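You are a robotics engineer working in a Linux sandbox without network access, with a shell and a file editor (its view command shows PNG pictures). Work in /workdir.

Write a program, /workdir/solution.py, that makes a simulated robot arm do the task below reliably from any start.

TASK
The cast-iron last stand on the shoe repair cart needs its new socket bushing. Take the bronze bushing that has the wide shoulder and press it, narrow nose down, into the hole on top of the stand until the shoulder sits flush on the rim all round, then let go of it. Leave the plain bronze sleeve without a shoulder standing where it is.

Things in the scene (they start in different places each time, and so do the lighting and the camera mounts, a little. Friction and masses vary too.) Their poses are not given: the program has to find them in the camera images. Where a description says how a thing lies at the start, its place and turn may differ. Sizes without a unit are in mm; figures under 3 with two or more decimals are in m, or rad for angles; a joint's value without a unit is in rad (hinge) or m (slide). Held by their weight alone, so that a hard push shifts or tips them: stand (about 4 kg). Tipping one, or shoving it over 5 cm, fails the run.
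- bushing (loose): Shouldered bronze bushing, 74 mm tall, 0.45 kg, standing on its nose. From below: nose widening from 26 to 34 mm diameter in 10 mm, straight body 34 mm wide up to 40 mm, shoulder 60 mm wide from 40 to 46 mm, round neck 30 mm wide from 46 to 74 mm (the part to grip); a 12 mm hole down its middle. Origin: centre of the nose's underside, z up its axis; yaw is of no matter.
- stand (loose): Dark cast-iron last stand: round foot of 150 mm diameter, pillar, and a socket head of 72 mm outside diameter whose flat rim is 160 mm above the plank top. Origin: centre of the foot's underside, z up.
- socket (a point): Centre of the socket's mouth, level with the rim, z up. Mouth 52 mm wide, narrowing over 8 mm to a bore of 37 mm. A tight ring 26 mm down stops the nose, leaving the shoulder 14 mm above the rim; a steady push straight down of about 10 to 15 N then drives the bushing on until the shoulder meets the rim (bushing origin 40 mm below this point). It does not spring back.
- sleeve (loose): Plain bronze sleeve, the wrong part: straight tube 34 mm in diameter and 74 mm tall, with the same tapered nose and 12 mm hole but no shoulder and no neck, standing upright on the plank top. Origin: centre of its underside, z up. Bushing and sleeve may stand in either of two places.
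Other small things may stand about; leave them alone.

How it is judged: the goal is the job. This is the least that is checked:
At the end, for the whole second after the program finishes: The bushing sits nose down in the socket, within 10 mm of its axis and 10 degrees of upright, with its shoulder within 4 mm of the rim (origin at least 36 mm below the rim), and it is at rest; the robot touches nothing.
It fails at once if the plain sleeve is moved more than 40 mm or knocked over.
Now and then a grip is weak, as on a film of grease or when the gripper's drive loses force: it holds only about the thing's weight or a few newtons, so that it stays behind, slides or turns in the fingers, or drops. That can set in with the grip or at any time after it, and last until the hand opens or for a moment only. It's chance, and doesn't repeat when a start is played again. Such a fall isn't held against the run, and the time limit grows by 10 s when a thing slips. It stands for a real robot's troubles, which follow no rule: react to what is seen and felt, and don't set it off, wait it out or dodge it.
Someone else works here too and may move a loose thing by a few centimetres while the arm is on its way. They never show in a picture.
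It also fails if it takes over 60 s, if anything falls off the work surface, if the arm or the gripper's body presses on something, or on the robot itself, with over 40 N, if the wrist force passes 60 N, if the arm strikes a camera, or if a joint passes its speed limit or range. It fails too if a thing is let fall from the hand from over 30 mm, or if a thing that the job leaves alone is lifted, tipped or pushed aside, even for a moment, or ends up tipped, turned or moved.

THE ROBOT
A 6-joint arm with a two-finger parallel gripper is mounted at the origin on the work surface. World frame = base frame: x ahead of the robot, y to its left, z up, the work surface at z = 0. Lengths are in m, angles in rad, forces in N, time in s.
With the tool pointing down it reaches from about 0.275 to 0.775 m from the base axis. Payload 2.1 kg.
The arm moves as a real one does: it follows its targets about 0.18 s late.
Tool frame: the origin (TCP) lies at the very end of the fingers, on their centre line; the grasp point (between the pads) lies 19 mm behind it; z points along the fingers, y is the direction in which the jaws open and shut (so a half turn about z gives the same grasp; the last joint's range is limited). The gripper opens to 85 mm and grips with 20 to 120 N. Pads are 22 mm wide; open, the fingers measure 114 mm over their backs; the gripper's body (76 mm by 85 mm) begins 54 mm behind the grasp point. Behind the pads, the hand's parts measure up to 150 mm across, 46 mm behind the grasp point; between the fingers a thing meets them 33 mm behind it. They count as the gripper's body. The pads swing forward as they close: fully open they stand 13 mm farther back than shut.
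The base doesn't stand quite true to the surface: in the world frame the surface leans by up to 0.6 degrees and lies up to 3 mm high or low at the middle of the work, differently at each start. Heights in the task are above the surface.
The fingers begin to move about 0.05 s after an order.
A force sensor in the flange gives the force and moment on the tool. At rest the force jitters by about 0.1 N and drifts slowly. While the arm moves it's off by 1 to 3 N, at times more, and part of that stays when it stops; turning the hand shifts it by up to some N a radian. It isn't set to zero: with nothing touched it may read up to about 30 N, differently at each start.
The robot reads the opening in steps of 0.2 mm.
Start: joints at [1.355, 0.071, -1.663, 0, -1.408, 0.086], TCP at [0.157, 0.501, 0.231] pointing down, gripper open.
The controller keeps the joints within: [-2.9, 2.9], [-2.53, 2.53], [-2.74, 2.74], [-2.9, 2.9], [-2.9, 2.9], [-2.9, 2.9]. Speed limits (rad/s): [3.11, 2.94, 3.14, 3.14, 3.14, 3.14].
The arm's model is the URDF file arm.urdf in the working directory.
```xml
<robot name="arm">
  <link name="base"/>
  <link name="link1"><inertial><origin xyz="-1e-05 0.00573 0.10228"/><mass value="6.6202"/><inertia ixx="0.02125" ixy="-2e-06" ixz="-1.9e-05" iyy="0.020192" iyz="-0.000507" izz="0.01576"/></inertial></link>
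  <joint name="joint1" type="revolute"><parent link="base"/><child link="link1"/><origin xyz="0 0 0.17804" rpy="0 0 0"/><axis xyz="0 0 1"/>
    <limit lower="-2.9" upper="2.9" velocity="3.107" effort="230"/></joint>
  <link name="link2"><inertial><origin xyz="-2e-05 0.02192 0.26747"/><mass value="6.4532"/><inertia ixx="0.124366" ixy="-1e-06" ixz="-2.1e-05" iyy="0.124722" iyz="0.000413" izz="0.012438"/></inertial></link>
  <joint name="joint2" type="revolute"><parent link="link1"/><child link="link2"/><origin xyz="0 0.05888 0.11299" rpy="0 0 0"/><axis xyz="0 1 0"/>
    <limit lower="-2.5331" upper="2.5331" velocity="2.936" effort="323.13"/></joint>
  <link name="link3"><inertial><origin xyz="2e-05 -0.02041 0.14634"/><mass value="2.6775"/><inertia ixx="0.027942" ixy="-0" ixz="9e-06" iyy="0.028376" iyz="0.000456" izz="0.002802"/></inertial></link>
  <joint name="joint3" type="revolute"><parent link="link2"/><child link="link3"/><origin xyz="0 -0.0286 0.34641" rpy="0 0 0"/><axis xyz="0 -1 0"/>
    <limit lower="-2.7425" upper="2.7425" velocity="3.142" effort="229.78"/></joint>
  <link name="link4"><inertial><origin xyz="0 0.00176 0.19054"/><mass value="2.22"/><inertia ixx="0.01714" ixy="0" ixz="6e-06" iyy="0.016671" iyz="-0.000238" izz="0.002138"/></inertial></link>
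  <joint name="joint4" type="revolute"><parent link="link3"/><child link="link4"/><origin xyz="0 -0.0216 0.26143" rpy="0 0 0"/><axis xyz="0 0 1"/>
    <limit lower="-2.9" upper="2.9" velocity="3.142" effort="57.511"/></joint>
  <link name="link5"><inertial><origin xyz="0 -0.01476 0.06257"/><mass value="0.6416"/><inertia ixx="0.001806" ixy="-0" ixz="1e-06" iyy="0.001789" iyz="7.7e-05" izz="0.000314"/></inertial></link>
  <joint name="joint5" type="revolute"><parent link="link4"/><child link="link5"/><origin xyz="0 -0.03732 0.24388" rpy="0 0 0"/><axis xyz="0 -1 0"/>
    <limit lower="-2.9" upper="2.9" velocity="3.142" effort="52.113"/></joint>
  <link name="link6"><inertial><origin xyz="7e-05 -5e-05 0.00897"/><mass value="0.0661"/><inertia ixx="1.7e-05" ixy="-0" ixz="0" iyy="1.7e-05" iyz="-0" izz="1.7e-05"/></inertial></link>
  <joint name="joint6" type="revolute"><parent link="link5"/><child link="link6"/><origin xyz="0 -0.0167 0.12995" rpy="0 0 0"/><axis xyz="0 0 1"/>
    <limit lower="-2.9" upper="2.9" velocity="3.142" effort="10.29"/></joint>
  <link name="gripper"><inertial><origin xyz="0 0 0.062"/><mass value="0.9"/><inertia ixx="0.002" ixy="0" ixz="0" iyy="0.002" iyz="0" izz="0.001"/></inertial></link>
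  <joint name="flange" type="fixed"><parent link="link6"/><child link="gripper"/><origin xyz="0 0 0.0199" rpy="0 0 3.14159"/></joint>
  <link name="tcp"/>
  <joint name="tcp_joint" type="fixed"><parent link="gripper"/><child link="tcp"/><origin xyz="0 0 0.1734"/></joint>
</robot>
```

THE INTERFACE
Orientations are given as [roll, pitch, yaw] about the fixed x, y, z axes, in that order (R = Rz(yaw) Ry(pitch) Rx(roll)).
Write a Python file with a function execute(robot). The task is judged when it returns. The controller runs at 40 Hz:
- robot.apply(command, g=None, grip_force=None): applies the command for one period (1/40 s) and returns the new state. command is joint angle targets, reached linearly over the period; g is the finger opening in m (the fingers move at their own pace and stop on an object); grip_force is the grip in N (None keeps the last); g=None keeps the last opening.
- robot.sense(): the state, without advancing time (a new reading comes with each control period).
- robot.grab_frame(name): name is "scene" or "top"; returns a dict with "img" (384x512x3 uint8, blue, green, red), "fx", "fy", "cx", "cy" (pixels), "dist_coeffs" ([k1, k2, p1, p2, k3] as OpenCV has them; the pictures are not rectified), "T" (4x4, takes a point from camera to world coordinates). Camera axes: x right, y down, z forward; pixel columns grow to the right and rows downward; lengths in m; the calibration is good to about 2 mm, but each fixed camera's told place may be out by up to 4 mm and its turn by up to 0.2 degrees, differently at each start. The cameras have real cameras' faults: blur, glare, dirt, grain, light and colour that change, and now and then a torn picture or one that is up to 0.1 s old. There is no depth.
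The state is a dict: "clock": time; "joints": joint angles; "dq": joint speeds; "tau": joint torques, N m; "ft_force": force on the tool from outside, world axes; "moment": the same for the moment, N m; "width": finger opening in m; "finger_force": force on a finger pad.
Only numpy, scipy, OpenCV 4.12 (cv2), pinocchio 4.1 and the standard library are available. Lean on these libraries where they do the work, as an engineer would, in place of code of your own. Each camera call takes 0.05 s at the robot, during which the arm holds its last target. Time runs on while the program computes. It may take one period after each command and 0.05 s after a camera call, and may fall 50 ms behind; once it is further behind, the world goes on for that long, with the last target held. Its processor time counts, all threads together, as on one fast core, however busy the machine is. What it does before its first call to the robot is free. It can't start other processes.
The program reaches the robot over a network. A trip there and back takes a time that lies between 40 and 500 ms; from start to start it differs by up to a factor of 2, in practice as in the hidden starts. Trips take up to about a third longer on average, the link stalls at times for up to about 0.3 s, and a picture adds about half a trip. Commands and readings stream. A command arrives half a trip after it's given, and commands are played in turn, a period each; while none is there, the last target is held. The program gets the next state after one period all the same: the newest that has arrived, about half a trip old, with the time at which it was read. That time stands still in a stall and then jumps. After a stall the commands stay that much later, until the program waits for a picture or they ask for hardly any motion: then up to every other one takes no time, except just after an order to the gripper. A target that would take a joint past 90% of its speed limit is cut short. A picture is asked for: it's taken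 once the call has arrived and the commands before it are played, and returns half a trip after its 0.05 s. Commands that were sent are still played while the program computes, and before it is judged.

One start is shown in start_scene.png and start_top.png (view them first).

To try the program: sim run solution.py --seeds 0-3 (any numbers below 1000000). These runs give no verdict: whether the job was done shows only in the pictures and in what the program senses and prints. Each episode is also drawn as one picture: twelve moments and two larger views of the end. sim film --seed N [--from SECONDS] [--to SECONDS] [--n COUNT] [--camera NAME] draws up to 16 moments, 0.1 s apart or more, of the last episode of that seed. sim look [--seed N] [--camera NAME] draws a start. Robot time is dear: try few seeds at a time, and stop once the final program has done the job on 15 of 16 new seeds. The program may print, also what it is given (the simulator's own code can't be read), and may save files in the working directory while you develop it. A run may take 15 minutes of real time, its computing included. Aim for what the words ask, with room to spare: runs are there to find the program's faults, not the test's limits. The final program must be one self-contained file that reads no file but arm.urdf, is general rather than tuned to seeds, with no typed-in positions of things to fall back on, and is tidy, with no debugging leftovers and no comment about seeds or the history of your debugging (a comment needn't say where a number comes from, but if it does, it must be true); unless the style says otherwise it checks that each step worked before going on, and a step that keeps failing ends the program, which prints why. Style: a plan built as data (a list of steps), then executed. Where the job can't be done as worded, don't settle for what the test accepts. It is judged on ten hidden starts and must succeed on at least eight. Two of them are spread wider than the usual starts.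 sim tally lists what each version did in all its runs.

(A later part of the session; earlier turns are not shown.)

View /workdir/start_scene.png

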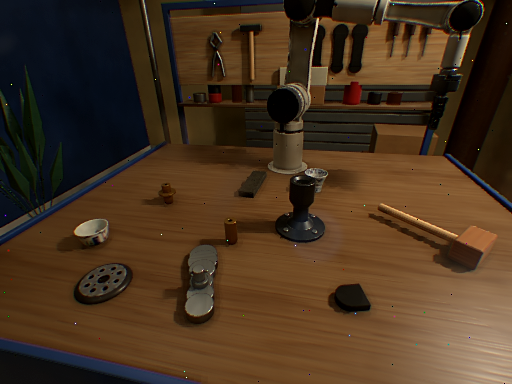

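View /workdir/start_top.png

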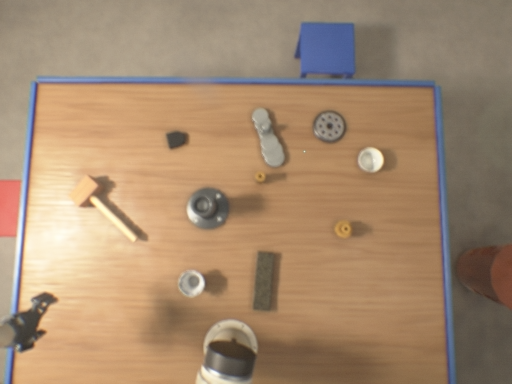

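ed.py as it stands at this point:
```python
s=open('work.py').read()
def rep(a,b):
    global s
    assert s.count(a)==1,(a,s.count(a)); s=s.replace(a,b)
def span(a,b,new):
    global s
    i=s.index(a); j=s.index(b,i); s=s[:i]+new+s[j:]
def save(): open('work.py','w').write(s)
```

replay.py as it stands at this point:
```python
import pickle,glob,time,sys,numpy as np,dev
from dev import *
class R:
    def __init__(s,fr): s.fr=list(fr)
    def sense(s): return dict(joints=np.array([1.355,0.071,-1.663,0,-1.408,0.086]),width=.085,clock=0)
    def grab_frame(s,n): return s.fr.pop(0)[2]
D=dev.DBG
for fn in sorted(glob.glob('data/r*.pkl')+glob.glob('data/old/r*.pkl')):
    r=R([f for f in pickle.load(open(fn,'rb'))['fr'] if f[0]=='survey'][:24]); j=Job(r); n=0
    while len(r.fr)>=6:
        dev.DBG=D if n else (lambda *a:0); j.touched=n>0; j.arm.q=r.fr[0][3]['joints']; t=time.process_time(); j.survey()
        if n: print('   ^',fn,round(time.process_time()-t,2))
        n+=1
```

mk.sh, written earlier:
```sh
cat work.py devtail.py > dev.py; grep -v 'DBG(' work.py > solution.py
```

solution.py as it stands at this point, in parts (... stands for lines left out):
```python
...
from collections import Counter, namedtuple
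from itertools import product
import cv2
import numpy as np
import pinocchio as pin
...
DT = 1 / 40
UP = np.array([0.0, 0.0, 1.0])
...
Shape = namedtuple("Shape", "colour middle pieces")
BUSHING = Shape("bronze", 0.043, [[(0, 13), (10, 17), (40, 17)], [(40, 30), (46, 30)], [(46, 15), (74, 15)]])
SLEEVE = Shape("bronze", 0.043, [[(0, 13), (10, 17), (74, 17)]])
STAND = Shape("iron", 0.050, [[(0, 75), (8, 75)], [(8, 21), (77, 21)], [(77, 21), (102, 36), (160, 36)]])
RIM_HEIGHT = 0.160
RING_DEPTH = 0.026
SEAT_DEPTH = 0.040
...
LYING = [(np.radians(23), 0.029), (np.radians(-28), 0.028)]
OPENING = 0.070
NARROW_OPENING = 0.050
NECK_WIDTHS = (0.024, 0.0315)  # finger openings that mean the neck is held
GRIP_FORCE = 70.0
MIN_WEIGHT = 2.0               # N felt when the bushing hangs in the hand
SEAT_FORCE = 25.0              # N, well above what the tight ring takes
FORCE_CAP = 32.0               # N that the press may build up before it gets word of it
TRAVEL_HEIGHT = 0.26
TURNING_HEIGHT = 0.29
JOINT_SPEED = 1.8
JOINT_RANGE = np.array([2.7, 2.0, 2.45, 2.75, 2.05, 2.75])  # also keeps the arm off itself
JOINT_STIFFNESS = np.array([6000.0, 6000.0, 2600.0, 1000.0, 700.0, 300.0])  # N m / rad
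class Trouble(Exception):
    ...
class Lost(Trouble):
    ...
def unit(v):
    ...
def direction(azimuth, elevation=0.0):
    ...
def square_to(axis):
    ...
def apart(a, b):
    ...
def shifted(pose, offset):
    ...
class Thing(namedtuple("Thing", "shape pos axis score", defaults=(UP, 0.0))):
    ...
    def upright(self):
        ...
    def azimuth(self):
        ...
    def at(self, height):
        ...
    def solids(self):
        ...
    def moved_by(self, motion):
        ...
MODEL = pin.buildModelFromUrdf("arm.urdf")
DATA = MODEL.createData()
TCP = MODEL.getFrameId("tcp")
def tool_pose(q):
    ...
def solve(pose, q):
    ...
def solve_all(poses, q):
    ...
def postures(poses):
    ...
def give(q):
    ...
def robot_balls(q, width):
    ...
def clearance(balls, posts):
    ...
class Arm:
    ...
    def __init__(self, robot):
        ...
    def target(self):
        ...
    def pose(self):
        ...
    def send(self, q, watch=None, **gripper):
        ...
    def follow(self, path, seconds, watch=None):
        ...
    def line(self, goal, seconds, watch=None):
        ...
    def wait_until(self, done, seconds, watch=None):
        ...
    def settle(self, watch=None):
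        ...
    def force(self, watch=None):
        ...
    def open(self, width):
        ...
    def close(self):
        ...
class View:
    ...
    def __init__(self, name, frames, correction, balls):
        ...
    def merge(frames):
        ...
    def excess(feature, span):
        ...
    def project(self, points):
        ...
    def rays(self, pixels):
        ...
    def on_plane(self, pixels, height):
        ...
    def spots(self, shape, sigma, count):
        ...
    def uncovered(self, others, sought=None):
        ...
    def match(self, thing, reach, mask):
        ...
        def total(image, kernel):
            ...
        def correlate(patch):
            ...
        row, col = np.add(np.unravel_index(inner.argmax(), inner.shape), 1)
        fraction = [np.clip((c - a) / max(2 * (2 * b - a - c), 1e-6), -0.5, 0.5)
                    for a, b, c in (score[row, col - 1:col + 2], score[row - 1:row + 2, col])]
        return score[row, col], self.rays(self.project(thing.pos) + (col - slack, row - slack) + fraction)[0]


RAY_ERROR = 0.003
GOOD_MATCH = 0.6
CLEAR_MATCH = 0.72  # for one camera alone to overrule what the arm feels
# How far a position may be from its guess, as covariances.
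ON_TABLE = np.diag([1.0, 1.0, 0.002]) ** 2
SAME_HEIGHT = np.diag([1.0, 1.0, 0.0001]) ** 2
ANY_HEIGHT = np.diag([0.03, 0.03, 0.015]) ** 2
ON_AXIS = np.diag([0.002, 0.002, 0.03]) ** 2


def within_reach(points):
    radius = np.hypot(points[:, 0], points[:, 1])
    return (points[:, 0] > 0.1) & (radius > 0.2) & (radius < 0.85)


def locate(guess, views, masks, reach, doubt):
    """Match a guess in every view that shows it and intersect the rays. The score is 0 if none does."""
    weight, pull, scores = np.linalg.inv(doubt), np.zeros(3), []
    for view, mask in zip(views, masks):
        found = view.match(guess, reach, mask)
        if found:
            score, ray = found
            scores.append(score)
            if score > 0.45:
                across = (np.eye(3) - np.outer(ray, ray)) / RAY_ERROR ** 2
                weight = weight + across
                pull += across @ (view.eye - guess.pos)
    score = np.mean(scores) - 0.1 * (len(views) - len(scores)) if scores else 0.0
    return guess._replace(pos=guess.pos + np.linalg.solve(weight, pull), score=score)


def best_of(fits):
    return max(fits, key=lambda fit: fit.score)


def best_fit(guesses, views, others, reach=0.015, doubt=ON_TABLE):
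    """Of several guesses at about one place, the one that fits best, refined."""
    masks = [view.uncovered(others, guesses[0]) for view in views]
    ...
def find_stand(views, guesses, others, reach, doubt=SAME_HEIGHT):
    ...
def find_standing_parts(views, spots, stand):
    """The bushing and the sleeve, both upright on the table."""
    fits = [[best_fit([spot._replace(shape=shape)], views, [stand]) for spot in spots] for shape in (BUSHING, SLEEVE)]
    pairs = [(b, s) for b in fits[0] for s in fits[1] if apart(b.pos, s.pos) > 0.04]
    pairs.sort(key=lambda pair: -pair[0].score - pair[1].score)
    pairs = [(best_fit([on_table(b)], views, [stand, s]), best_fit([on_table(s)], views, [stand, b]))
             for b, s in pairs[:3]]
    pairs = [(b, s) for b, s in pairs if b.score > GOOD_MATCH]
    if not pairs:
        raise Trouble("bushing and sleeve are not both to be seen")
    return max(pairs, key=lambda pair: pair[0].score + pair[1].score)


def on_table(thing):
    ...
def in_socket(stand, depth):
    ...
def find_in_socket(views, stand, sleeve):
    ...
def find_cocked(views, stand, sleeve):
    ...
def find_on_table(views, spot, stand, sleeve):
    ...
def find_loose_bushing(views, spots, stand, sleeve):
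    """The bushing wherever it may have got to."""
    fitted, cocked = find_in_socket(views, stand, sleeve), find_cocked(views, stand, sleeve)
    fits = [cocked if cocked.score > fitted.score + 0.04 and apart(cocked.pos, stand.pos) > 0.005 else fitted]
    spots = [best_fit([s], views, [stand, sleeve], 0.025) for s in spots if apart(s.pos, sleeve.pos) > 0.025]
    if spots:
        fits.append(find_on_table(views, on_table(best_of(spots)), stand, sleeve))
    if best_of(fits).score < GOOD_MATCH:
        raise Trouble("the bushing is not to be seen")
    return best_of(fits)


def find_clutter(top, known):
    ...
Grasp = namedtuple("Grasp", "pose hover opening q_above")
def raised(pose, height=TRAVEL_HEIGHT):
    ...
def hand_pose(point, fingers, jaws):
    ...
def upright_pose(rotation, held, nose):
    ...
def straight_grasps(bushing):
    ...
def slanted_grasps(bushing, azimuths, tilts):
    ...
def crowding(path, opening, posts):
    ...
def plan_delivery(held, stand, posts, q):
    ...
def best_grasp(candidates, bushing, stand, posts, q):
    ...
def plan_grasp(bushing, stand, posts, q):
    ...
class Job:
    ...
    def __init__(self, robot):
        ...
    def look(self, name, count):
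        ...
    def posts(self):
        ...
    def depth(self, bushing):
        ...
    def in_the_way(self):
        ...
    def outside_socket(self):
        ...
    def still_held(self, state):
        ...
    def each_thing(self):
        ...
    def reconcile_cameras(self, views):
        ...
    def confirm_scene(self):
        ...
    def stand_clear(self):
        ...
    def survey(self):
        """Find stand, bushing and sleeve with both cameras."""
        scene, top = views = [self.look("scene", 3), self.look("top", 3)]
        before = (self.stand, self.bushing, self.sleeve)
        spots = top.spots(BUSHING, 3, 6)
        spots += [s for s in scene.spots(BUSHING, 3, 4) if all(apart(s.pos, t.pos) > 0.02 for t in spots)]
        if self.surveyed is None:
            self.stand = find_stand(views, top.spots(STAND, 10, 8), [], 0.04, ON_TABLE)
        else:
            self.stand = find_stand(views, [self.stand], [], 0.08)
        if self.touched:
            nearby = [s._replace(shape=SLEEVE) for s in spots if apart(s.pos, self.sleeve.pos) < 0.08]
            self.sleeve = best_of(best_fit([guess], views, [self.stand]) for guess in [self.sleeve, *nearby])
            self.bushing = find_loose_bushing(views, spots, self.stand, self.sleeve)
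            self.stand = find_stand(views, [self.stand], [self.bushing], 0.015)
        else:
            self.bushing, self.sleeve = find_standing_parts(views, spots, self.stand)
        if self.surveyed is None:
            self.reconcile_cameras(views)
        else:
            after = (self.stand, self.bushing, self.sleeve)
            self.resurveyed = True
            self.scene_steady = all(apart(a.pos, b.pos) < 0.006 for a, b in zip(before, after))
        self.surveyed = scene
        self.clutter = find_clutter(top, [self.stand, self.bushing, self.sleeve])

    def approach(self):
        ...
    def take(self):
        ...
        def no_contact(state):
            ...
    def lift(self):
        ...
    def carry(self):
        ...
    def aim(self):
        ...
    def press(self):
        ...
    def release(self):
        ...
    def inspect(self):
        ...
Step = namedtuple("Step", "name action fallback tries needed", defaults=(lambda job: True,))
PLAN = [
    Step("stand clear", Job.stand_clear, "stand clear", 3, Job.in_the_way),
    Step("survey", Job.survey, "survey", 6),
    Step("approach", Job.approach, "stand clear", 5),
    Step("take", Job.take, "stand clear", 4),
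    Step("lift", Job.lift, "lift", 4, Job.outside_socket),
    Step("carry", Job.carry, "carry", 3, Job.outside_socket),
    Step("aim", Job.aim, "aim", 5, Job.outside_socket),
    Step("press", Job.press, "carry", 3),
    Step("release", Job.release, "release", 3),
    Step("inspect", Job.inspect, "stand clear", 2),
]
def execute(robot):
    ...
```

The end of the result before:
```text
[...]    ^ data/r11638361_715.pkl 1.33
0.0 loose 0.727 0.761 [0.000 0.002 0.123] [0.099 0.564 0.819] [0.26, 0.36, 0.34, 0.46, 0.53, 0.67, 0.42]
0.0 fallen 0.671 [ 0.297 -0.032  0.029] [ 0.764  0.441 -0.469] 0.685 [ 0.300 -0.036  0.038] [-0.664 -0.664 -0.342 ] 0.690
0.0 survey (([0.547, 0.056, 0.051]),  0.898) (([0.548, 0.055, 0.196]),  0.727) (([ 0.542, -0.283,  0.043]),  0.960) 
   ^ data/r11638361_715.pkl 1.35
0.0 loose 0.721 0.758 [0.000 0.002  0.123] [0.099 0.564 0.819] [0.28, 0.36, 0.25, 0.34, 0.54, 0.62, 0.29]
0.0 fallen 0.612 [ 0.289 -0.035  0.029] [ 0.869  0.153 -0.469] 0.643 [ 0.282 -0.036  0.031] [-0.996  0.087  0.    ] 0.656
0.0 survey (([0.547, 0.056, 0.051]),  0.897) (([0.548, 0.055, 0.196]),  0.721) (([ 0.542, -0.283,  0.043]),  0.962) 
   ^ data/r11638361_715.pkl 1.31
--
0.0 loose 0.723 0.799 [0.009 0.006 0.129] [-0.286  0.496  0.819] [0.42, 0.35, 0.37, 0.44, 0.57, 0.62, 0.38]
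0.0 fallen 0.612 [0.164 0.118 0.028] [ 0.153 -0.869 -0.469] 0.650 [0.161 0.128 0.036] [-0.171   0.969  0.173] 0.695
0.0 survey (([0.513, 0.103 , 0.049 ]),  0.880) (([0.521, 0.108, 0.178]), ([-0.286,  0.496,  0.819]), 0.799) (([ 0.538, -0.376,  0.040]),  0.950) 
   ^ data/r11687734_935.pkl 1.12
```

```bash
cd /workdir; python3 - <<'E'
from ed import *
span("def locate","def best_of",'''def locate(guess, views, masks, reach, doubt):
    """Match a guess in the views and intersect the rays. The score is 0 if it is hidden in all of them."""
    found = [view.match(guess, reach, mask) for view, mask in zip(views, masks)]
    if not any(found):
        return guess._replace(score=0.0)
    weight, pull = np.linalg.inv(doubt), np.zeros(3)
    for view, match in zip(views, found):
        if match and match[0] > GOOD_MATCH:
            score, ray = match
            across = (np.eye(3) - np.outer(ray, ray)) / (RAY_ERROR if score > CLEAR_MATCH else 2 * RAY_ERROR) ** 2
            weight = weight + across
            pull += across @ (view.eye - guess.pos)
    # Fisher's mean, with a floor, so that a hidden or smudged view does not cancel a clear one.
    scores = np.clip([match[0] if match else 0 for match in found], 0.4, 0.99)
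    return guess._replace(pos=guess.pos + np.linalg.solve(weight, pull), score=np.tanh(np.arctanh(scores).mean()))


''')
rep('''        spots = top.spots(BUSHING, 3, 6)
        spots += [s for s in scene.spots(BUSHING, 3, 4) if all(apart(s.pos, t.pos) > 0.02 for t in spots)]
''','''        spots = top.spots(BUSHING, 3, 8)
''')
rep('''    fits = [cocked if cocked.score > fitted.score + 0.04 and apart(cocked.pos, stand.pos) > 0.005 else fitted]
''','''    if cocked.score > fitted.score + 0.02 and apart(cocked.pos, stand.pos) > 0.006:
        fits = [cocked]
    else:
        fits = [in_socket(stand, RING_DEPTH)._replace(score=fitted.score)]
''')
rep("    if best_of(fits).score < GOOD_MATCH:","    if best_of(fits).score < CLEAR_MATCH:")
rep("if b.score > GOOD_MATCH]","if b.score > CLEAR_MATCH]")
rep("CLEAR_MATCH = 0.72  # for one camera alone to overrule what the arm feels","CLEAR_MATCH = 0.7")
save()
E
sh mk.sh; python3 stress.py & python3 replay.py | sed 's/array(\[0., 0., 1.\]),//g; s/array//g; s/{.*//' | sed -E 's/([0-9]\.[0-9]{3})[0-9]+/\1/g' > rp.txt; wait; cut -c5-150 rp.txt
```

```text
11486592 0.26 | 0.91 0.96 0.96 scene 0.86 5.7 [2.8 0.1 0.1 5.3 0.  1.1] [  0.    4.4   0.    0.1 576.3   0. ]
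11511817 0.26 | 0.85 0.96 0.88 scene 0.91 2.6 [  2.7   0.1   0.1 279.8   0.1   0.8] [  0.1   3.7   0.    0.1 181.8   0.2]
11523767 0.25 | 0.94 0.97 0.96 scene 0.90 1.1 [ 0.3  0.6  0.1 -1.   1.   0.7] [  1.2   1.5   0.   -1.  858.7   0.5]
11579617 0.24 | 0.87 0.96 0.91 scene 0.89 0.6 [2.3 0.1 0.2 5.6 0.4 7.6] [  0.1   3.4   0.    0.3 156.9   0.5]
11596936 0.25 | 0.94 0.97 0.95 scene 0.92 2.2 [  2.9   0.1   0.1 208.5   0.1   1.7] [   0.     2.5    0.   221.4 1107.4    0.2]
11610071 0.27 | 0.94 0.97 0.97 scene 0.96 1.6 [  1.4   0.3   0.  120.    4.9   3.1] [  0.5   0.6   0.  403.4 987.9   0.1]
11626931 0.27 | 0.91 0.94 0.93 scene 0.87 0.7 [0.7 0.5 0.  4.3 0.5 3.6] [  0.    2.1   0.    0.3 881.4   0. ]
11628567 0.27 | 0.89 0.92 0.95 scene 0.70 3.0 [ 1.3  2.   0.1 -1.   1.1  1.4] [  0.1   3.    0.   -1.  646.4   0.2]
11634464 0.26 | 0.94 0.97 0.85 scene 0.90 1.3 [3.1 1.3 0.1 2.1 3.6 1.9] [0.1 0.1 0.  2.  2.  0.1]
11638361 0.30 | 0.94 0.97 0.96 scene 0.94 1.2 [ 2.5  0.4  0.1 -1.   0.2  3.1] [   0.7    3.4    0.    -1.  1074.1    0.2]
11638382 0.28 | 0.94 0.98 0.97 scene 0.96 0.8 [ 4.5  0.   0.2 -1.   0.6  1.5] [  0.2   3.2   0.   -1.  563.9   0.2]
11645420 0.26 | 0.94 0.97 0.94 scene 0.91 0.5 [1.1 1.1 0.3 1.6 3.1 1.1] [  3.6   3.6   0.1   2.9 132.6   1.4]
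11656453 0.27 | 0.89 0.98 0.94 scene 0.95 2.6 [ 0.5  0.7  0.1 -1.   0.1  2.1] [  0.4   2.6   0.   -1.  710.9   0.2]
11676639 0.28 | 0.93 0.96 0.93 scene 0.82 2.2 [ 0.9  0.1  0.  -1.   0.3  2.9] [  0.2   3.    0.   -1.  260.8   0.3]
11687734 0.26 | 0.93 0.97 0.95 scene 0.90 1.4 [4.2 0.  0.1 3.7 0.  2.4] [   0.     2.7    0.     0.1 1160.5    0.1]
11689579 0.27 | 0.90 0.97 0.96 scene 0.93 0.0 [ 2.7  0.1  0.  -1.   0.4  4.6] [  0.    1.7   0.   -1.  628.    0.3]
11691732 0.27 | 0.94 0.97 0.94 scene 0.88 1.3 [ 3.1  0.2  0.3 -1.   0.3  1.3] [  0.1   2.9   0.   -1.  226.9   0.1]
11695786 0.25 | 0.93 0.96 0.92 scene 0.93 2.1 [2.1 1.2 0.3 5.2 2.3 1.5] [  3.6   3.4   3.6   0.7 929.8   0.8]
11696438 0.27 | 0.90 0.95 0.93 scene 0.91 1.3 [ 1.5  0.   1.2 -1.   0.1  2.2] [  0.1   2.3   0.   -1.  330.3   0.2]
11717668 0.29 | 0.91 0.97 0.96 scene 0.94 1.4 [ 2.2  0.1  0.1 -1.   0.1  2.6] [  0.    3.3   0.   -1.  657.2   0.1]
11729924 0.28 | 0.91 0.97 0.93 scene 0.93 1.8 [3.1 0.6 0.2 3.6 2.2 1.1] [  1.3   5.3   0.6   0.2 150.9   0.3]
11731471 0.27 | 0.90 0.97 0.96 scene 0.92 1.2 [2.5 0.6 0.2 2.9 0.2 5.3] [  0.1   4.8   0.    0.  423.5   0.2]
11751098 0.27 | 0.91 0.96 0.91 scene 0.89 1.6 [2.2 0.1 0.1 3.2 0.3 0.6] [  0.1   2.    0.    0.5 504.6   0. ]
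11760050 0.30 | 0.88 0.97 0.95 scene 0.93 2.4 [ 2.5  0.6  0.2 -1.   0.3  2.6] [ 3.1  2.2  0.  -1.   1.5  0.2]
11764089 0.26 | 0.91 0.95 0.93 scene 0.89 4.1 [ 2.8  2.8  0.1 -1.   1.6  1.9] [  2.    4.7   0.   -1.  704.8   0.4]
11823657 0.27 | 0.93 0.97 0.97 scene 0.95 0.4 [ 2.1  2.1  0.2 -1.   0.3  1.4] [  3.4   3.3   0.   -1.  922.4   0.2]
11836764 0.24 | 0.91 0.97 0.96 scene 0.94 0.7 [0.4 1.9 0.  2.5 2.1 0.9] [  1.1   3.1   0.    0.9 409.6   0. ]
11865995 0.26 | 0.94 0.95 0.95 scene 0.92 0.4 [ 0.7  0.3  0.1 -1.   1.   1.2] [  0.9   1.8   0.   -1.  649.4   0.1]
11902299 0.27 | 0.92 0.97 0.94 scene 0.92 0.8 [ 1.7  0.5  0.1 -1.   3.9  1.4] [  1.8   4.3   0.   -1.  804.3   0.1]
loose 0.956 0.954 [ 0.002 -0.003  0.120] [-0.323  0.271  0.906] [0.42, 0.43, 0.46, 0.42, 0.4, 0.4]
fallen 0.464 [0.527 0.417 0.029 ] [0.797 0.460 0.390] 0.558 [0.519  0.412 0.028] [-0.813 -0.469 -0.342 ] 0.574
survey (([0.478, 0.213, 0.051]),  0.894) (([0.478, 0.212, 0.178]),  0.956) (([ 0.458, -0.156,  0.043 ]),  0.965) 
 data/old/r11486592_1272.pkl 1.34
loose 0.954 0.953 [ 0.002  -0.003  0.120] [-0.323  0.271  0.906] [0.48, 0.43, 0.46, 0.42, 0.4, 0.4]
fallen 0.4 [0.491 0.236 0.029 ] [0.920 0.     0.390] 0.4 [0.491 0.236 0.029 ] [ 0.739 -0.198 -0.642] 0.4
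survey (([0.478, 0.213, 0.051]),  0.895) (([0.478, 0.212, 0.178]),  0.954) (([ 0.458, -0.156,  0.043]),  0.970) 
 data/old/r11486592_1272.pkl 1.05
loose 0.454 0.512 [-0.028  0.005  0.136] [-0.439  0.368  0.819] [0.96, 0.51, 0.4, 0.55, 0.41, 0.4, 0.57]
fallen 0.951 [ 0.485 -0.118  0.032 ] [-0.865  -0.314  0.390] 0.903 [ 0.489 -0.117   0.044] [-0.640 -0.056   0.766 ] 0.945
survey (([0.658, 0.009, 0.050]),  0.898) (([ 0.490, -0.117,  0.043]),  0.951) (([ 0.448, -0.302,  0.042]),  0.934) 
 data/old/r11696438_928.pkl 1.32
loose 0.4 0.426 [ 0.002 -0.015  0.127] [ 0.099 -0.564  0.819] [0.97, 0.49, 0.51, 0.51, 0.41, 0.45, 0.53]
fallen 0.971 [ 0.491 -0.247  0.031] [-0.865  -0.314  0.390] 0.888 [ 0.495 -0.244  0.041] [-0.604  -0.219  0.766 ] 0.955
survey (([0.421 , 0.144, 0.048]),  0.924) (([ 0.496, -0.244 ,  0.042]),  0.971) (([ 0.431, -0.347,  0.041 ]),  0.943) 
 data/old/r11902299_2169.pkl 1.26
loose 0.936 0.938 [ 0.000 -0.003  0.117] [-0.323  0.271  0.906] [0.67, 0.5, 0.52, 0.49, 0.41, 0.45, 0.56]
fallen 0.4 [0.365 0.143 0.029 ] [0.920 0.     0.390] 0.4 [0.365 0.143 0.029 ] [ 0.739 -0.198 -0.642] 0.4
survey (([0.420, 0.144, 0.048]),  0.918) (([0.422, 0.142, 0.175]),  0.936) (([ 0.431, -0.346,  0.040]),  0.942) 
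 data/old/r11902299_2169.pkl 0.97
loose 0.937 0.941 [ 0.000 -0.003  0.117] [-0.323  0.271  0.906] [0.67, 0.48, 0.51, 0.48, 0.41, 0.45]
fallen 0.4 [0.365 0.143 0.029 ] [0.920 0.     0.390] 0.4 [0.365 0.143 0.029 ] [ 0.739 -0.198 -0.642] 0.4
survey (([0.420, 0.144, 0.048]),  0.918) (([0.422, 0.142, 0.175]),  0.937) (([ 0.431, -0.346,  0.040]),  0.943) 
 data/old/r11902299_2169.pkl 0.95
loose 0.956 0.957 [0.001 0.001  0.125] [-0.539  -0.196  0.819] [0.5, 0.57, 0.4, 0.47]
fallen 0.575 [0.214 0.704 0.028 ] [-0.869 -0.153 -0.469] 0.648 [0.212  0.707 0.028] [-0.892 -0.416  0.173] 0.649
survey (([0.502, 0.122, 0.049]),  0.912) (([0.499, 0.120, 0.176]),  0.956) (([ 0.538, -0.331,  0.042]),  0.955) 
 data/r11596936_863.pkl 1.28
loose 0.4 0.4 [0.016 0.     0.127] [0.573 0.     0.819] [0.97, 0.57, 0.46, 0.4, 0.5, 0.4, 0.4]
fallen 0.974 [ 0.589 -0.238  0.032 ] [-0.797 -0.460  0.390] 0.935 [ 0.592 -0.234  0.044] [-0.556 -0.321  0.766 ] 0.947
survey (([0.423, 0.239, 0.049]),  0.941) (([ 0.593, -0.234,  0.043]),  0.974) (([ 0.484, -0.188,  0.042]),  0.973) 
 data/r11610071_1455.pkl 1.38
loose 0.4 0.4 [0.016 0.     0.127] [0.573 0.     0.819] [0.68, 0.57, 0.55, 0.44, 0.4, 0.49, 0.4]
fallen 0.688 [ 0.597 -0.294  0.028] [ 0.159 -0.906  0.390] 0.818 [ 0.597  -0.294  0.028] [ 0.150 -0.852  0.5   ] 0.824
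survey (([0.423, 0.239, 0.049]),  0.938) (([ 0.597, -0.294,  0.028]), ([ 0.159, -0.906,  0.390]), 0.818) (([ 0.484, -0.188,  0.042]),  0.971) 
 data/r11610071_1455.pkl 1.32
loose 0.4 0.409 [-0.008  -0.013  0.127] [-0.286 -0.496  0.819] [0.92, 0.4, 0.48, 0.49, 0.43, 0.42, 0.4]
fallen 0.935 [ 0.622 -0.236  0.027] [ 0.676 -0.567 -0.469] 0.854 [ 0.619 -0.234  0.032] [-0.368  0.526  0.766 ] 0.932
survey (([0.595, 0.217 , 0.050]),  0.883) (([ 0.617, -0.231,  0.042]),  0.935) (([ 0.509, -0.166,  0.042 ]),  0.949) 
 data/r11628567_1554.pkl 1.48
loose 0.4 0.411 [-0.008  -0.013  0.127] [-0.286 -0.496  0.819] [0.91, 0.4, 0.48, 0.49, 0.43, 0.42, 0.4]
fallen 0.924 [ 0.618 -0.236  0.028] [-0.302  -0.829 -0.469] 0.843 [ 0.620 -0.232  0.032] [0.056  0.640 0.766 ] 0.920
survey (([0.595, 0.217 , 0.050]),  0.886) (([ 0.618, -0.231,  0.042]),  0.924) (([ 0.509, -0.166,  0.041]),  0.946) 
 data/r11628567_1554.pkl 1.45
loose 0.4 0.412 [-0.008  -0.013  0.127] [-0.286 -0.496  0.819] [0.94, 0.4, 0.55, 0.5, 0.43, 0.4, 0.42]
fallen 0.931 [ 0.613  -0.221  0.027] [ 0.869  0.153 -0.469] 0.853 [ 0.604 -0.218  0.037] [-0.640  0.056   0.766 ] 0.926
survey (([0.595, 0.217 , 0.050]),  0.888) (([ 0.606, -0.217,  0.042]),  0.931) (([ 0.509, -0.166,  0.041]),  0.945) 
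 data/r11628567_1554.pkl 1.46
loose 0.866 0.889 [0.000 0.000 0.127] [-0.099  0.564  0.819] [0.4, 0.47, 0.4, 0.45, 0.44]
fallen 0.474 [0.198 0.712 0.029 ] [0.865  0.314 0.390] 0.53 [0.187  0.714 0.029] [-0.981 -0.085 -0.173] 0.569
survey (([0.547 , 0.056, 0.051]),  0.923) (([0.548, 0.054, 0.178]),  0.866) (([ 0.542, -0.283,  0.043]),  0.962) 
 data/r11638361_715.pkl 1.31
loose 0.865 0.886 [0.000 0.000 0.127] [-0.099  0.564  0.819] [0.4, 0.48, 0.45]
fallen 0.475 [0.200 0.713 0.029 ] [0.865  0.314 0.390] 0.529 [0.189 0.714 0.029] [-0.981 -0.085 -0.173] 0.564
survey (([0.547 , 0.056, 0.051]),  0.924) (([0.548, 0.054, 0.178]),  0.865) (([ 0.542, -0.283,  0.043]),  0.964) 
 data/r11638361_715.pkl 1.36
loose 0.864 0.890 [0.000 0.001 0.128] [-0.439  0.368  0.819] [0.4, 0.47, 0.4, 0.46]
fallen 0.470 [0.198 0.713 0.029 ] [0.865  0.314 0.390] 0.524 [0.187 0.714 0.029] [-0.981 -0.085 -0.173] 0.565
survey (([0.547 , 0.056, 0.051]),  0.923) (([0.548, 0.054, 0.178]),  0.864) (([ 0.542, -0.283,  0.043]),  0.964) 
 data/r11638361_715.pkl 1.35
loose 0.4 0.4 [0.016 0.     0.127] [0.573 0.     0.819] [0.97, 0.4, 0.43, 0.4, 0.4, 0.51, 0.54]
fallen 0.971 [ 0.604 -0.166  0.032] [-0.797 -0.460  0.390] 0.915 [ 0.606 -0.163   0.047] [-0.620 -0.166  0.766 ] 0.953
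survey (([0.503, 0.233, 0.049]),  0.891) (([ 0.608, -0.163 ,  0.043]),  0.971) (([ 0.468, -0.376,  0.042]),  0.935) 
 data/r11656453_1413.pkl 1.44
loose 0.4 0.4 [0.016 0.     0.127] [0.573 0.     0.819] [0.79, 0.52, 0.4, 0.46, 0.58, 0.41, 0.48]
fallen 0.790 [0.549 0.211 0.031] [0.314 0.865  0.390] 0.928 [0.551 0.210 0.038 ] [0.321 0.883  0.342 ] 0.931
survey (([0.504 , 0.230, 0.049]),  0.786) (([0.551, 0.210, 0.038 ]), ([0.321, 0.883 , 0.342 ]), 0.931) (([ 0.468, -0.376,  0.042]),  0.937) 
 data/r11656453_1413.pkl 1.46
loose 0.406 0.430 [-0.012 -0.010  0.127] [-0.439 -0.368  0.819] [0.96, 0.59, 0.52, 0.4, 0.43, 0.4, 0.45]
fallen 0.956 [ 0.386 -0.205  0.031] [-0.865  -0.314  0.390] 0.847 [ 0.393 -0.199  0.047] [0.526 0.368 0.766 ] 0.934
survey (([0.541, 0.149, 0.049]),  0.924) (([ 0.392, -0.201,  0.043]),  0.956) (([ 0.514 , -0.335 ,  0.041]),  0.926) 
 data/r11676639_1687.pkl 1.39
loose 0.469 0.500 [-0.011  0.004   0.130] [-0.397  0.144  0.906] [0.77, 0.57, 0.41, 0.44]
fallen 0.715 [0.505 0.036 0.025 ] [-0.460 -0.797  0.390] 0.877 [0.501 0.038 0.003] [-0.469 -0.813  0.342 ] 0.89
survey (([0.541, 0.150, 0.049]),  0.900) (([0.505, 0.036, 0.025 ]), ([-0.460, -0.797,  0.390]), 0.877) (([ 0.514, -0.335,  0.041]),  0.923) 
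 data/r11676639_1687.pkl 1.39
loose 0.411 0.439 [-0.012 -0.010  0.127] [-0.439 -0.368  0.819] [0.74, 0.56, 0.57, 0.45, 0.4, 0.4, 0.4]
fallen 0.718 [0.497 0.036 0.029] [-0.460 -0.797  0.390] 0.888 [0.498 0.035 0.032] [-0.469 -0.813  0.342 ] 0.886
survey (([0.541, 0.150, 0.049]),  0.905) (([0.497, 0.036, 0.029]), ([-0.460, -0.797,  0.390]), 0.888) (([ 0.514, -0.335,  0.041]),  0.921) 
 data/r11676639_1687.pkl 1.41
loose 0.707 0.775 [0.009 0.006 0.128] [-0.286  0.496  0.819] [0.47, 0.48, 0.44, 0.44, 0.5]
fallen 0.500 [ 0.317  -0.786  0.029 ] [ 0.797 -0.460  0.390] 0.612 [ 0.306 -0.779  0.028] [-0.852  0.492 -0.173] 0.633
survey (([0.513, 0.102, 0.049 ]),  0.894) (([0.522, 0.108, 0.177]), ([-0.286,  0.496,  0.819]), 0.774) (([ 0.538, -0.376,  0.040]),  0.948) 
 data/r11687734_1521.pkl 1.32
loose 0.728 0.793 [0.009 0.005 0.129] [-0.286  0.496  0.819] [0.49, 0.45, 0.44, 0.5]
fallen 0.501 [ 0.317 -0.786  0.029 ] [ 0.797 -0.460  0.390] 0.611 [ 0.306 -0.779  0.028] [-0.852  0.492 -0.173] 0.628
survey (([0.513, 0.102, 0.049 ]),  0.891) (([0.522, 0.107, 0.178]), ([-0.286,  0.496,  0.819]), 0.792) (([ 0.538, -0.376,  0.040]),  0.949) 
 data/r11687734_1521.pkl 1.3
loose 0.699 0.768 [0.009 0.004 0.128] [-0.286  0.496  0.819] [0.49, 0.47, 0.43, 0.5, 0.43]
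fallen 0.498 [ 0.317 -0.786  0.029 ] [ 0.797 -0.460  0.390] 0.608 [ 0.307 -0.780  0.028] [-0.852  0.492 -0.173] 0.629
survey (([0.513, 0.102, 0.049 ]),  0.893) (([0.521, 0.106, 0.177]), ([-0.286,  0.496,  0.819]), 0.768) (([ 0.538, -0.376,  0.040]),  0.950) 
 data/r11687734_1521.pkl 1.29
loose 0.729 0.800 [0.009 0.007 0.129] [-0.286  0.496  0.819] [0.46, 0.46, 0.44, 0.51]
fallen 0.510 [ 0.316 -0.786  0.029 ] [ 0.797 -0.460  0.390] 0.612 [ 0.306 -0.779  0.028] [-0.852  0.492 -0.173] 0.629
survey (([0.513, 0.103 , 0.049 ]),  0.885) (([0.522, 0.108, 0.178]), ([-0.286,  0.496,  0.819]), 0.800) (([ 0.538, -0.376,  0.040]),  0.951) 
 data/r11687734_935.pkl 1.37
loose 0.4 0.430 [ 0.002 -0.015  0.127] [ 0.099 -0.564  0.819] [0.97, 0.54, 0.4, 0.45, 0.48, 0.46, 0.55]
fallen 0.973 [ 0.531 -0.365  0.030] [ 0.764  0.441 -0.469] 0.892 [ 0.527 -0.366  0.041] [-0.556 -0.321  0.766 ] 0.950
survey (([0.473, 0.156 , 0.049]),  0.897) (([ 0.529 , -0.365,  0.042]),  0.972) (([ 0.492, -0.172 ,  0.042]),  0.968) 
 data/r11689579_950.pkl 1.45
loose 0.424 0.459 [-0.011 -0.004   0.130] [-0.397 -0.144  0.906] [0.97, 0.46, 0.41, 0.52, 0.54, 0.41, 0.41]
fallen 0.970 [ 0.337 -0.304  0.030] [-0.865  -0.314  0.390] 0.875 [ 0.340 -0.302   0.039] [-0.604  -0.219  0.766 ] 0.952
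survey (([ 0.660, -0.026,  0.049]),  0.910) (([ 0.343, -0.300,  0.042]),  0.970) (([ 0.548, -0.139,  0.042 ]),  0.935) 
 data/r11729924_934.pkl 1.41
loose 0.4 0.4 [0.016 0.     0.127] [0.573 0.     0.819] [0.96, 0.46, 0.4, 0.55, 0.4, 0.45, 0.44]
fallen 0.962 [ 0.624 -0.085  0.031] [-0.865  -0.314  0.390] 0.897 [ 0.627 -0.083   0.045 ] [-0.640 -0.056   0.766 ] 0.954
survey (([0.639, 0.196, 0.049]),  0.899) (([ 0.628, -0.083,  0.042]),  0.962) (([ 0.524, -0.349,  0.042]),  0.938) 
 data/r11751098_1103.pkl 1.51
loose 0.591 0.622 [-0.017 -0.000  0.140] [ 0.073 -0.416  0.906] [0.98, 0.4, 0.46, 0.41, 0.41, 0.4, 0.66]
fallen 0.975 [ 0.364  -0.264  0.031] [-0.865  -0.314  0.390] 0.916 [ 0.367 -0.262  0.039] [-0.604  -0.219  0.766 ] 0.960
survey (([0.619, 0.017 , 0.048]),  0.934) (([ 0.370, -0.261,  0.042]),  0.975) (([ 0.552, -0.157,  0.043]),  0.966) 
 data/r11823657_722.pkl 1.42
loose 0.588 0.563 [-0.015 -0.007  0.129] [-0.439 -0.368  0.819] [0.83, 0.44, 0.4, 0.4, 0.53, 0.4, 0.4]
fallen 0.819 [ 0.532 -0.085  0.027] [-0.567 -0.676 -0.469] 0.926 [ 0.532 -0.085  0.026] [-0.604  -0.719 -0.342 ] 0.930
survey (([0.619, 0.017, 0.048]),  0.926) (([ 0.532, -0.085,  0.027]), ([-0.567, -0.676, -0.469]), 0.926) (([ 0.553, -0.157,  0.043]),  0.969) 
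 data/r11823657_722.pkl 1.42
loose 0.555 0.522 [-0.011 -0.006  0.132] [-0.211 -0.366   0.906] [0.83, 0.4, 0.44, 0.57, 0.45, 0.4, 0.41]
fallen 0.822 [ 0.533 -0.085  0.027] [-0.567 -0.676 -0.469] 0.934 [ 0.533 -0.085  0.027 ] [-0.556 -0.663 -0.5   ] 0.937
survey (([0.620, 0.017, 0.048]),  0.924) (([ 0.533, -0.085,  0.027]), ([-0.567, -0.676, -0.469]), 0.933) (([ 0.552, -0.157,  0.043]),  0.973) 
 data/r11823657_722.pkl 1.43
loose 0.4 0.412 [-0.008  -0.013  0.127] [-0.286 -0.496  0.819] [0.75, 0.46, 0.48, 0.45, 0.5]
fallen 0.755 [0.485 0.007 0.027] [ 0.441  0.764 -0.469] 0.893 [0.484 0.007 0.024] [ 0.433  0.75  -0.5  ] 0.891
survey (([0.536, 0.214, 0.051]),  0.912) (([0.485, 0.007, 0.027]), ([ 0.441,  0.764, -0.469]), 0.893) (([ 0.462 , -0.276,  0.042]),  0.962) 
 data/r11836764_1163.pkl 1.39
loose 0.571 0.627 [-0.020  0.021  0.132] [-0.439  0.368  0.819] [0.95, 0.46, 0.45, 0.49, 0.4, 0.43, 0.4]
fallen 0.956 [ 0.554 -0.274  0.031] [-0.797 -0.460  0.390] 0.889 [ 0.557 -0.270  0.043] [-0.620 -0.166  0.766 ] 0.925
survey (([0.599, 0.054, 0.050]),  0.941) (([ 0.559, -0.270,  0.042]),  0.956) (([ 0.451, -0.165 ,  0.042]),  0.951) 
 data/r11865995_1369.pkl 1.41
loose 0.573 0.624 [-0.019  0.021  0.134] [-0.286  0.496  0.819] [0.95, 0.5, 0.4, 0.5, 0.5, 0.42, 0.42]
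fallen 0.953 [ 0.558 -0.265  0.03  ] [ 0.764  0.441 -0.469] 0.904 [ 0.555 -0.266  0.041] [-0.556 -0.321  0.766 ] 0.945
survey (([0.599, 0.054, 0.050]),  0.938) (([ 0.556, -0.265,  0.042]),  0.953) (([ 0.451, -0.164,  0.042]),  0.963) 
 data/r11865995_1369.pkl 1.39
```

```bash
cd /workdir; python3 - <<'E'
from ed import *
rep('''        spots = top.spots(BUSHING, 3, 8)
''','''        spots = top.spots(BUSHING, 3, 6)
        spots += [s for s in scene.spots(BUSHING, 3, 4) if all(apart(s.pos, t.pos) > 0.02 for t in spots)]
''')
rep("if match and match[0] > GOOD_MATCH:","if match and match[0] > FAINT_MATCH:")
rep("for match in found], 0.4, 0.99)","for match in found], FAINT_MATCH, 0.99)")
rep("GOOD_MATCH = 0.6\n","FAINT_MATCH = 0.45\nGOOD_MATCH = 0.6\n")
rep('''    if spots:
        fits.append''','''    if spots and fits[0].score < 0.85:
        fits.append''')
save()
E
sh mk.sh; python3 stress.py > st.txt & python3 replay.py | sed 's/array(\[0., 0., 1.\]),//g; s/array//g; s/{.*//' | sed -E 's/([0-9]\.[0-9]{3})[0-9]+/\1/g' > rp.txt; wait; cat st.txt; grep survey rp.txt | cut -c12-150
```

```text
11486592 0.29 | 0.91 0.96 0.96 scene 0.85 5.2 [2.4 0.  0.1 5.2 0.  1.1] [0.  4.4 0.  0.1 1.9 0. ]
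11511817 0.29 | 0.85 0.96 0.88 scene 0.91 2.6 [ 2.7  0.1  0.1 10.4  0.1  0.8] [0.1 3.7 0.  0.1 8.1 0.2]
11523767 0.29 | 0.94 0.97 0.96 scene 0.90 1.1 [0.3 0.6 0.1 3.3 1.  0.7] [1.2 1.5 0.  0.7 4.3 0.5]
11579617 0.29 | 0.87 0.96 0.91 scene 0.89 0.6 [2.3 0.1 0.2 5.6 0.4 7.6] [0.  3.2 0.  0.4 1.1 0.6]
11596936 0.29 | 0.94 0.97 0.95 scene 0.92 2.0 [2.9 0.4 0.1 6.7 0.1 1.7] [ 0.4  2.3  0.   0.9 13.2  0.8]
11610071 0.29 | 0.94 0.97 0.97 scene 0.96 1.6 [1.4 0.3 0.  4.6 4.9 3.1] [0.4 0.9 0.  0.7 2.8 0.1]
11626931 0.27 | 0.91 0.94 0.93 scene 0.87 0.7 [0.7 0.5 0.  4.3 0.5 3.6] [0.  2.1 0.  0.3 1.8 0. ]
11628567 0.29 | 0.89 0.92 0.95 scene 0.70 3.0 [ 1.3  2.   0.1 -1.   1.1  1.4] [ 0.1  3.   0.  -1.   1.8  0.2]
11634464 0.25 | 0.94 0.97 0.85 scene 0.90 1.3 [3.1 1.3 0.1 2.1 3.6 1.9] [0.1 0.1 0.  2.  1.9 0.1]
11638361 0.28 | 0.94 0.97 0.96 scene 0.94 1.1 [2.5 0.5 0.1 3.9 0.1 3.1] [0.7 3.4 0.  0.6 2.9 0.2]
11638382 0.28 | 0.94 0.98 0.97 scene 0.96 0.8 [4.5 0.  0.2 4.8 0.6 1.5] [0.2 2.9 0.  0.4 3.2 0.2]
11645420 0.28 | 0.94 0.97 0.94 scene 0.91 0.5 [1.3 1.1 0.3 1.5 3.2 1.1] [2.4 3.6 0.1 1.7 2.2 1.4]
11656453 0.28 | 0.89 0.98 0.94 scene 0.95 2.6 [0.5 0.7 0.1 2.  0.1 2.1] [0.4 2.6 0.  0.2 2.9 0.2]
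11676639 0.29 | 0.93 0.96 0.93 scene 0.82 2.2 [0.9 0.1 0.  3.4 0.3 2.9] [0.2 3.  0.  0.2 2.2 0.3]
11687734 0.28 | 0.93 0.97 0.95 scene 0.90 1.4 [2.  0.  0.1 3.8 0.  2.4] [0.  2.7 0.  0.1 2.4 0.1]
11689579 0.29 | 0.90 0.97 0.96 scene 0.93 0.0 [2.7 0.1 0.  7.9 0.4 4.6] [0.  1.7 0.  0.7 7.5 0.3]
11691732 0.31 | 0.94 0.97 0.94 scene 0.88 1.3 [3.1 0.2 0.3 2.8 0.3 1.3] [0.1 3.1 0.  0.2 3.3 0. ]
11695786 0.28 | 0.93 0.97 0.92 scene 0.93 2.3 [2.  1.2 0.3 5.  2.3 1.5] [3.6 3.4 3.6 0.7 2.2 0.8]
11696438 0.28 | 0.90 0.95 0.93 scene 0.91 1.3 [1.5 0.  1.3 3.2 0.1 2.2] [0.1 2.3 0.  0.1 3.4 0.2]
11717668 0.29 | 0.91 0.97 0.96 scene 0.94 1.3 [2.2 0.1 0.1 4.2 0.1 2.6] [0.  1.7 0.  0.1 1.7 0.1]
11729924 0.30 | 0.91 0.97 0.93 scene 0.93 1.8 [3.1 0.6 0.2 3.6 2.2 1.1] [1.1 5.3 0.6 0.3 1.3 0.4]
11731471 0.31 | 0.90 0.97 0.96 scene 0.92 1.1 [2.5 0.6 0.2 2.9 0.2 5.3] [0.1 4.9 0.  0.  2.6 0.2]
11751098 0.30 | 0.91 0.96 0.91 scene 0.89 1.7 [2.2 0.1 0.1 3.2 0.3 0.6] [0.  1.7 0.  0.3 2.7 0. ]
11760050 0.30 | 0.88 0.97 0.95 scene 0.93 2.5 [2.3 0.9 0.2 2.1 0.2 2.6] [3.1 2.2 0.  1.1 1.5 0.2]
11764089 0.28 | 0.91 0.95 0.93 scene 0.89 4.2 [2.8 2.8 0.1 2.9 1.4 1.9] [2.1 2.3 0.  1.4 2.1 0.3]
11823657 0.27 | 0.93 0.97 0.97 scene 0.95 0.4 [2.1 2.1 0.2 1.8 0.3 1.4] [3.4 3.3 0.  0.2 3.  0.2]
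11836764 0.28 | 0.91 0.98 0.96 scene 0.94 0.7 [0.1 2.2 0.  2.3 2.3 0.9] [1.1 3.1 0.  0.9 0.7 0. ]
11865995 0.29 | 0.94 0.95 0.95 scene 0.92 0.4 [0.7 0.3 0.1 5.5 1.  1.2] [0.9 1.8 0.  0.1 1.1 0.1]
11902299 0.30 | 0.92 0.97 0.94 scene 0.92 0.8 [1.7 0.5 0.1 5.2 3.2 1.4] [1.8 3.2 0.  1.9 3.5 0.1]
(([0.478, 0.213, 0.051]),  0.894) (([0.477, 0.212, 0.178]),  0.952) (([ 0.459 , -0.156,  0.043 ]),  0.965) 
(([0.478, 0.213, 0.051]),  0.894) (([0.477, 0.212, 0.178]),  0.952) (([ 0.458, -0.156,  0.043]),  0.970) 
(([0.658, 0.009, 0.050]),  0.898) (([ 0.490, -0.117,  0.043]),  0.951) (([ 0.448, -0.302,  0.042]),  0.935) 
(([0.421 , 0.144, 0.048]),  0.924) (([ 0.496, -0.244 ,  0.042]),  0.971) (([ 0.431, -0.347,  0.041 ]),  0.943) 
(([0.420, 0.144, 0.048]),  0.916) (([0.421, 0.143, 0.175]),  0.930) (([ 0.431, -0.346,  0.040]),  0.942) 
(([0.420, 0.144, 0.048]),  0.916) (([0.421, 0.143, 0.175]),  0.931) (([ 0.431, -0.346,  0.040]),  0.943) 
(([0.502, 0.122 , 0.049]),  0.912) (([0.499, 0.120, 0.176]),  0.955) (([ 0.538, -0.332 ,  0.042]),  0.955) 
(([0.423, 0.239, 0.049]),  0.941) (([ 0.593, -0.234,  0.043]),  0.974) (([ 0.484, -0.188,  0.042]),  0.973) 
(([0.423, 0.239, 0.049]),  0.938) (([ 0.596, -0.294,  0.028]), ([ 0.159, -0.906,  0.390]), 0.821) (([ 0.484, -0.188,  0.042]),  0.971) 
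(([0.595, 0.217 , 0.050]),  0.883) (([ 0.617, -0.231,  0.042]),  0.935) (([ 0.509, -0.166,  0.042 ]),  0.949) 
(([0.595, 0.217 , 0.050]),  0.886) (([ 0.618, -0.231,  0.042]),  0.924) (([ 0.509, -0.166,  0.041]),  0.946) 
(([0.595, 0.217 , 0.050]),  0.888) (([ 0.606, -0.217,  0.042]),  0.931) (([ 0.509, -0.166,  0.041]),  0.945) 
(([0.547 , 0.056, 0.051]),  0.924) (([0.548, 0.054, 0.178]),  0.873) (([ 0.542, -0.283,  0.043]),  0.962) 
(([0.547 , 0.056, 0.051]),  0.925) (([0.548, 0.054, 0.178]),  0.870) (([ 0.542, -0.283,  0.043]),  0.963) 
(([0.547 , 0.056, 0.051]),  0.924) (([0.548, 0.054, 0.178]),  0.871) (([ 0.542, -0.283,  0.043]),  0.964) 
(([0.503, 0.233, 0.049]),  0.891) (([ 0.608, -0.163 ,  0.043]),  0.971) (([ 0.468, -0.376,  0.042]),  0.935) 
(([0.496, 0.232, 0.049]),  0.784) (([0.553 , 0.209, 0.038]), ([0.469, 0.813, 0.342 ]), 0.910) (([ 0.468, -0.376,  0.042]),  0.937) 
(([0.541, 0.149, 0.049]),  0.924) (([ 0.392, -0.201,  0.043]),  0.956) (([ 0.514 , -0.335 ,  0.041]),  0.926) 
(([0.541, 0.150, 0.049]),  0.900) (([0.506, 0.037, 0.024]), ([-0.460, -0.797,  0.390]), 0.883) (([ 0.514, -0.335,  0.041]),  0.923) 
(([0.541, 0.150, 0.049]),  0.905) (([0.497, 0.036, 0.03  ]), ([-0.460, -0.797,  0.390]), 0.886) (([ 0.514, -0.335,  0.041]),  0.921) 
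(([0.513, 0.102, 0.049 ]),  0.894) (([0.522, 0.108, 0.177]), ([-0.286,  0.496,  0.819]), 0.774) (([ 0.538, -0.376,  0.040]),  0.948) 
(([0.513, 0.102, 0.049 ]),  0.891) (([0.522, 0.107, 0.178]), ([-0.286,  0.496,  0.819]), 0.792) (([ 0.538, -0.376,  0.040]),  0.949) 
(([0.513, 0.102, 0.049 ]),  0.893) (([0.521, 0.106, 0.177]), ([-0.286,  0.496,  0.819]), 0.768) (([ 0.538, -0.376,  0.040]),  0.950) 
(([0.513, 0.103 , 0.049 ]),  0.885) (([0.522, 0.108, 0.178]), ([-0.286,  0.496,  0.819]), 0.800) (([ 0.538, -0.376,  0.040]),  0.951) 
(([0.473, 0.156 , 0.049]),  0.897) (([ 0.529 , -0.365,  0.042]),  0.972) (([ 0.492, -0.172 ,  0.042]),  0.968) 
(([ 0.660, -0.026,  0.049]),  0.910) (([ 0.343, -0.300,  0.042]),  0.970) (([ 0.548, -0.139,  0.042 ]),  0.935) 
(([0.639, 0.196, 0.049]),  0.898) (([ 0.628, -0.083,  0.042]),  0.962) (([ 0.524, -0.349,  0.042]),  0.936) 
(([0.619, 0.017 , 0.048]),  0.934) (([ 0.370, -0.261,  0.042]),  0.975) (([ 0.552, -0.157,  0.043]),  0.966) 
(([0.619, 0.017, 0.048]),  0.926) (([ 0.532, -0.085,  0.027]), ([-0.567, -0.676, -0.469]), 0.926) (([ 0.553, -0.157,  0.043]),  0.969) 
(([0.620, 0.017, 0.048]),  0.924) (([ 0.533, -0.085,  0.027]), ([-0.567, -0.676, -0.469]), 0.933) (([ 0.552, -0.157,  0.043]),  0.973) 
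(([0.536, 0.214, 0.051]),  0.912) (([0.485, 0.007, 0.027]), ([ 0.441,  0.764, -0.469]), 0.894) (([ 0.462, -0.276,  0.042]),  0.962) 
(([0.599, 0.054, 0.050]),  0.941) (([ 0.559, -0.270,  0.042]),  0.956) (([ 0.451, -0.165 ,  0.042]),  0.951) 
(([0.599, 0.054, 0.050]),  0.938) (([ 0.556, -0.265,  0.042]),  0.953) (([ 0.451, -0.164,  0.042]),  0.963)
```

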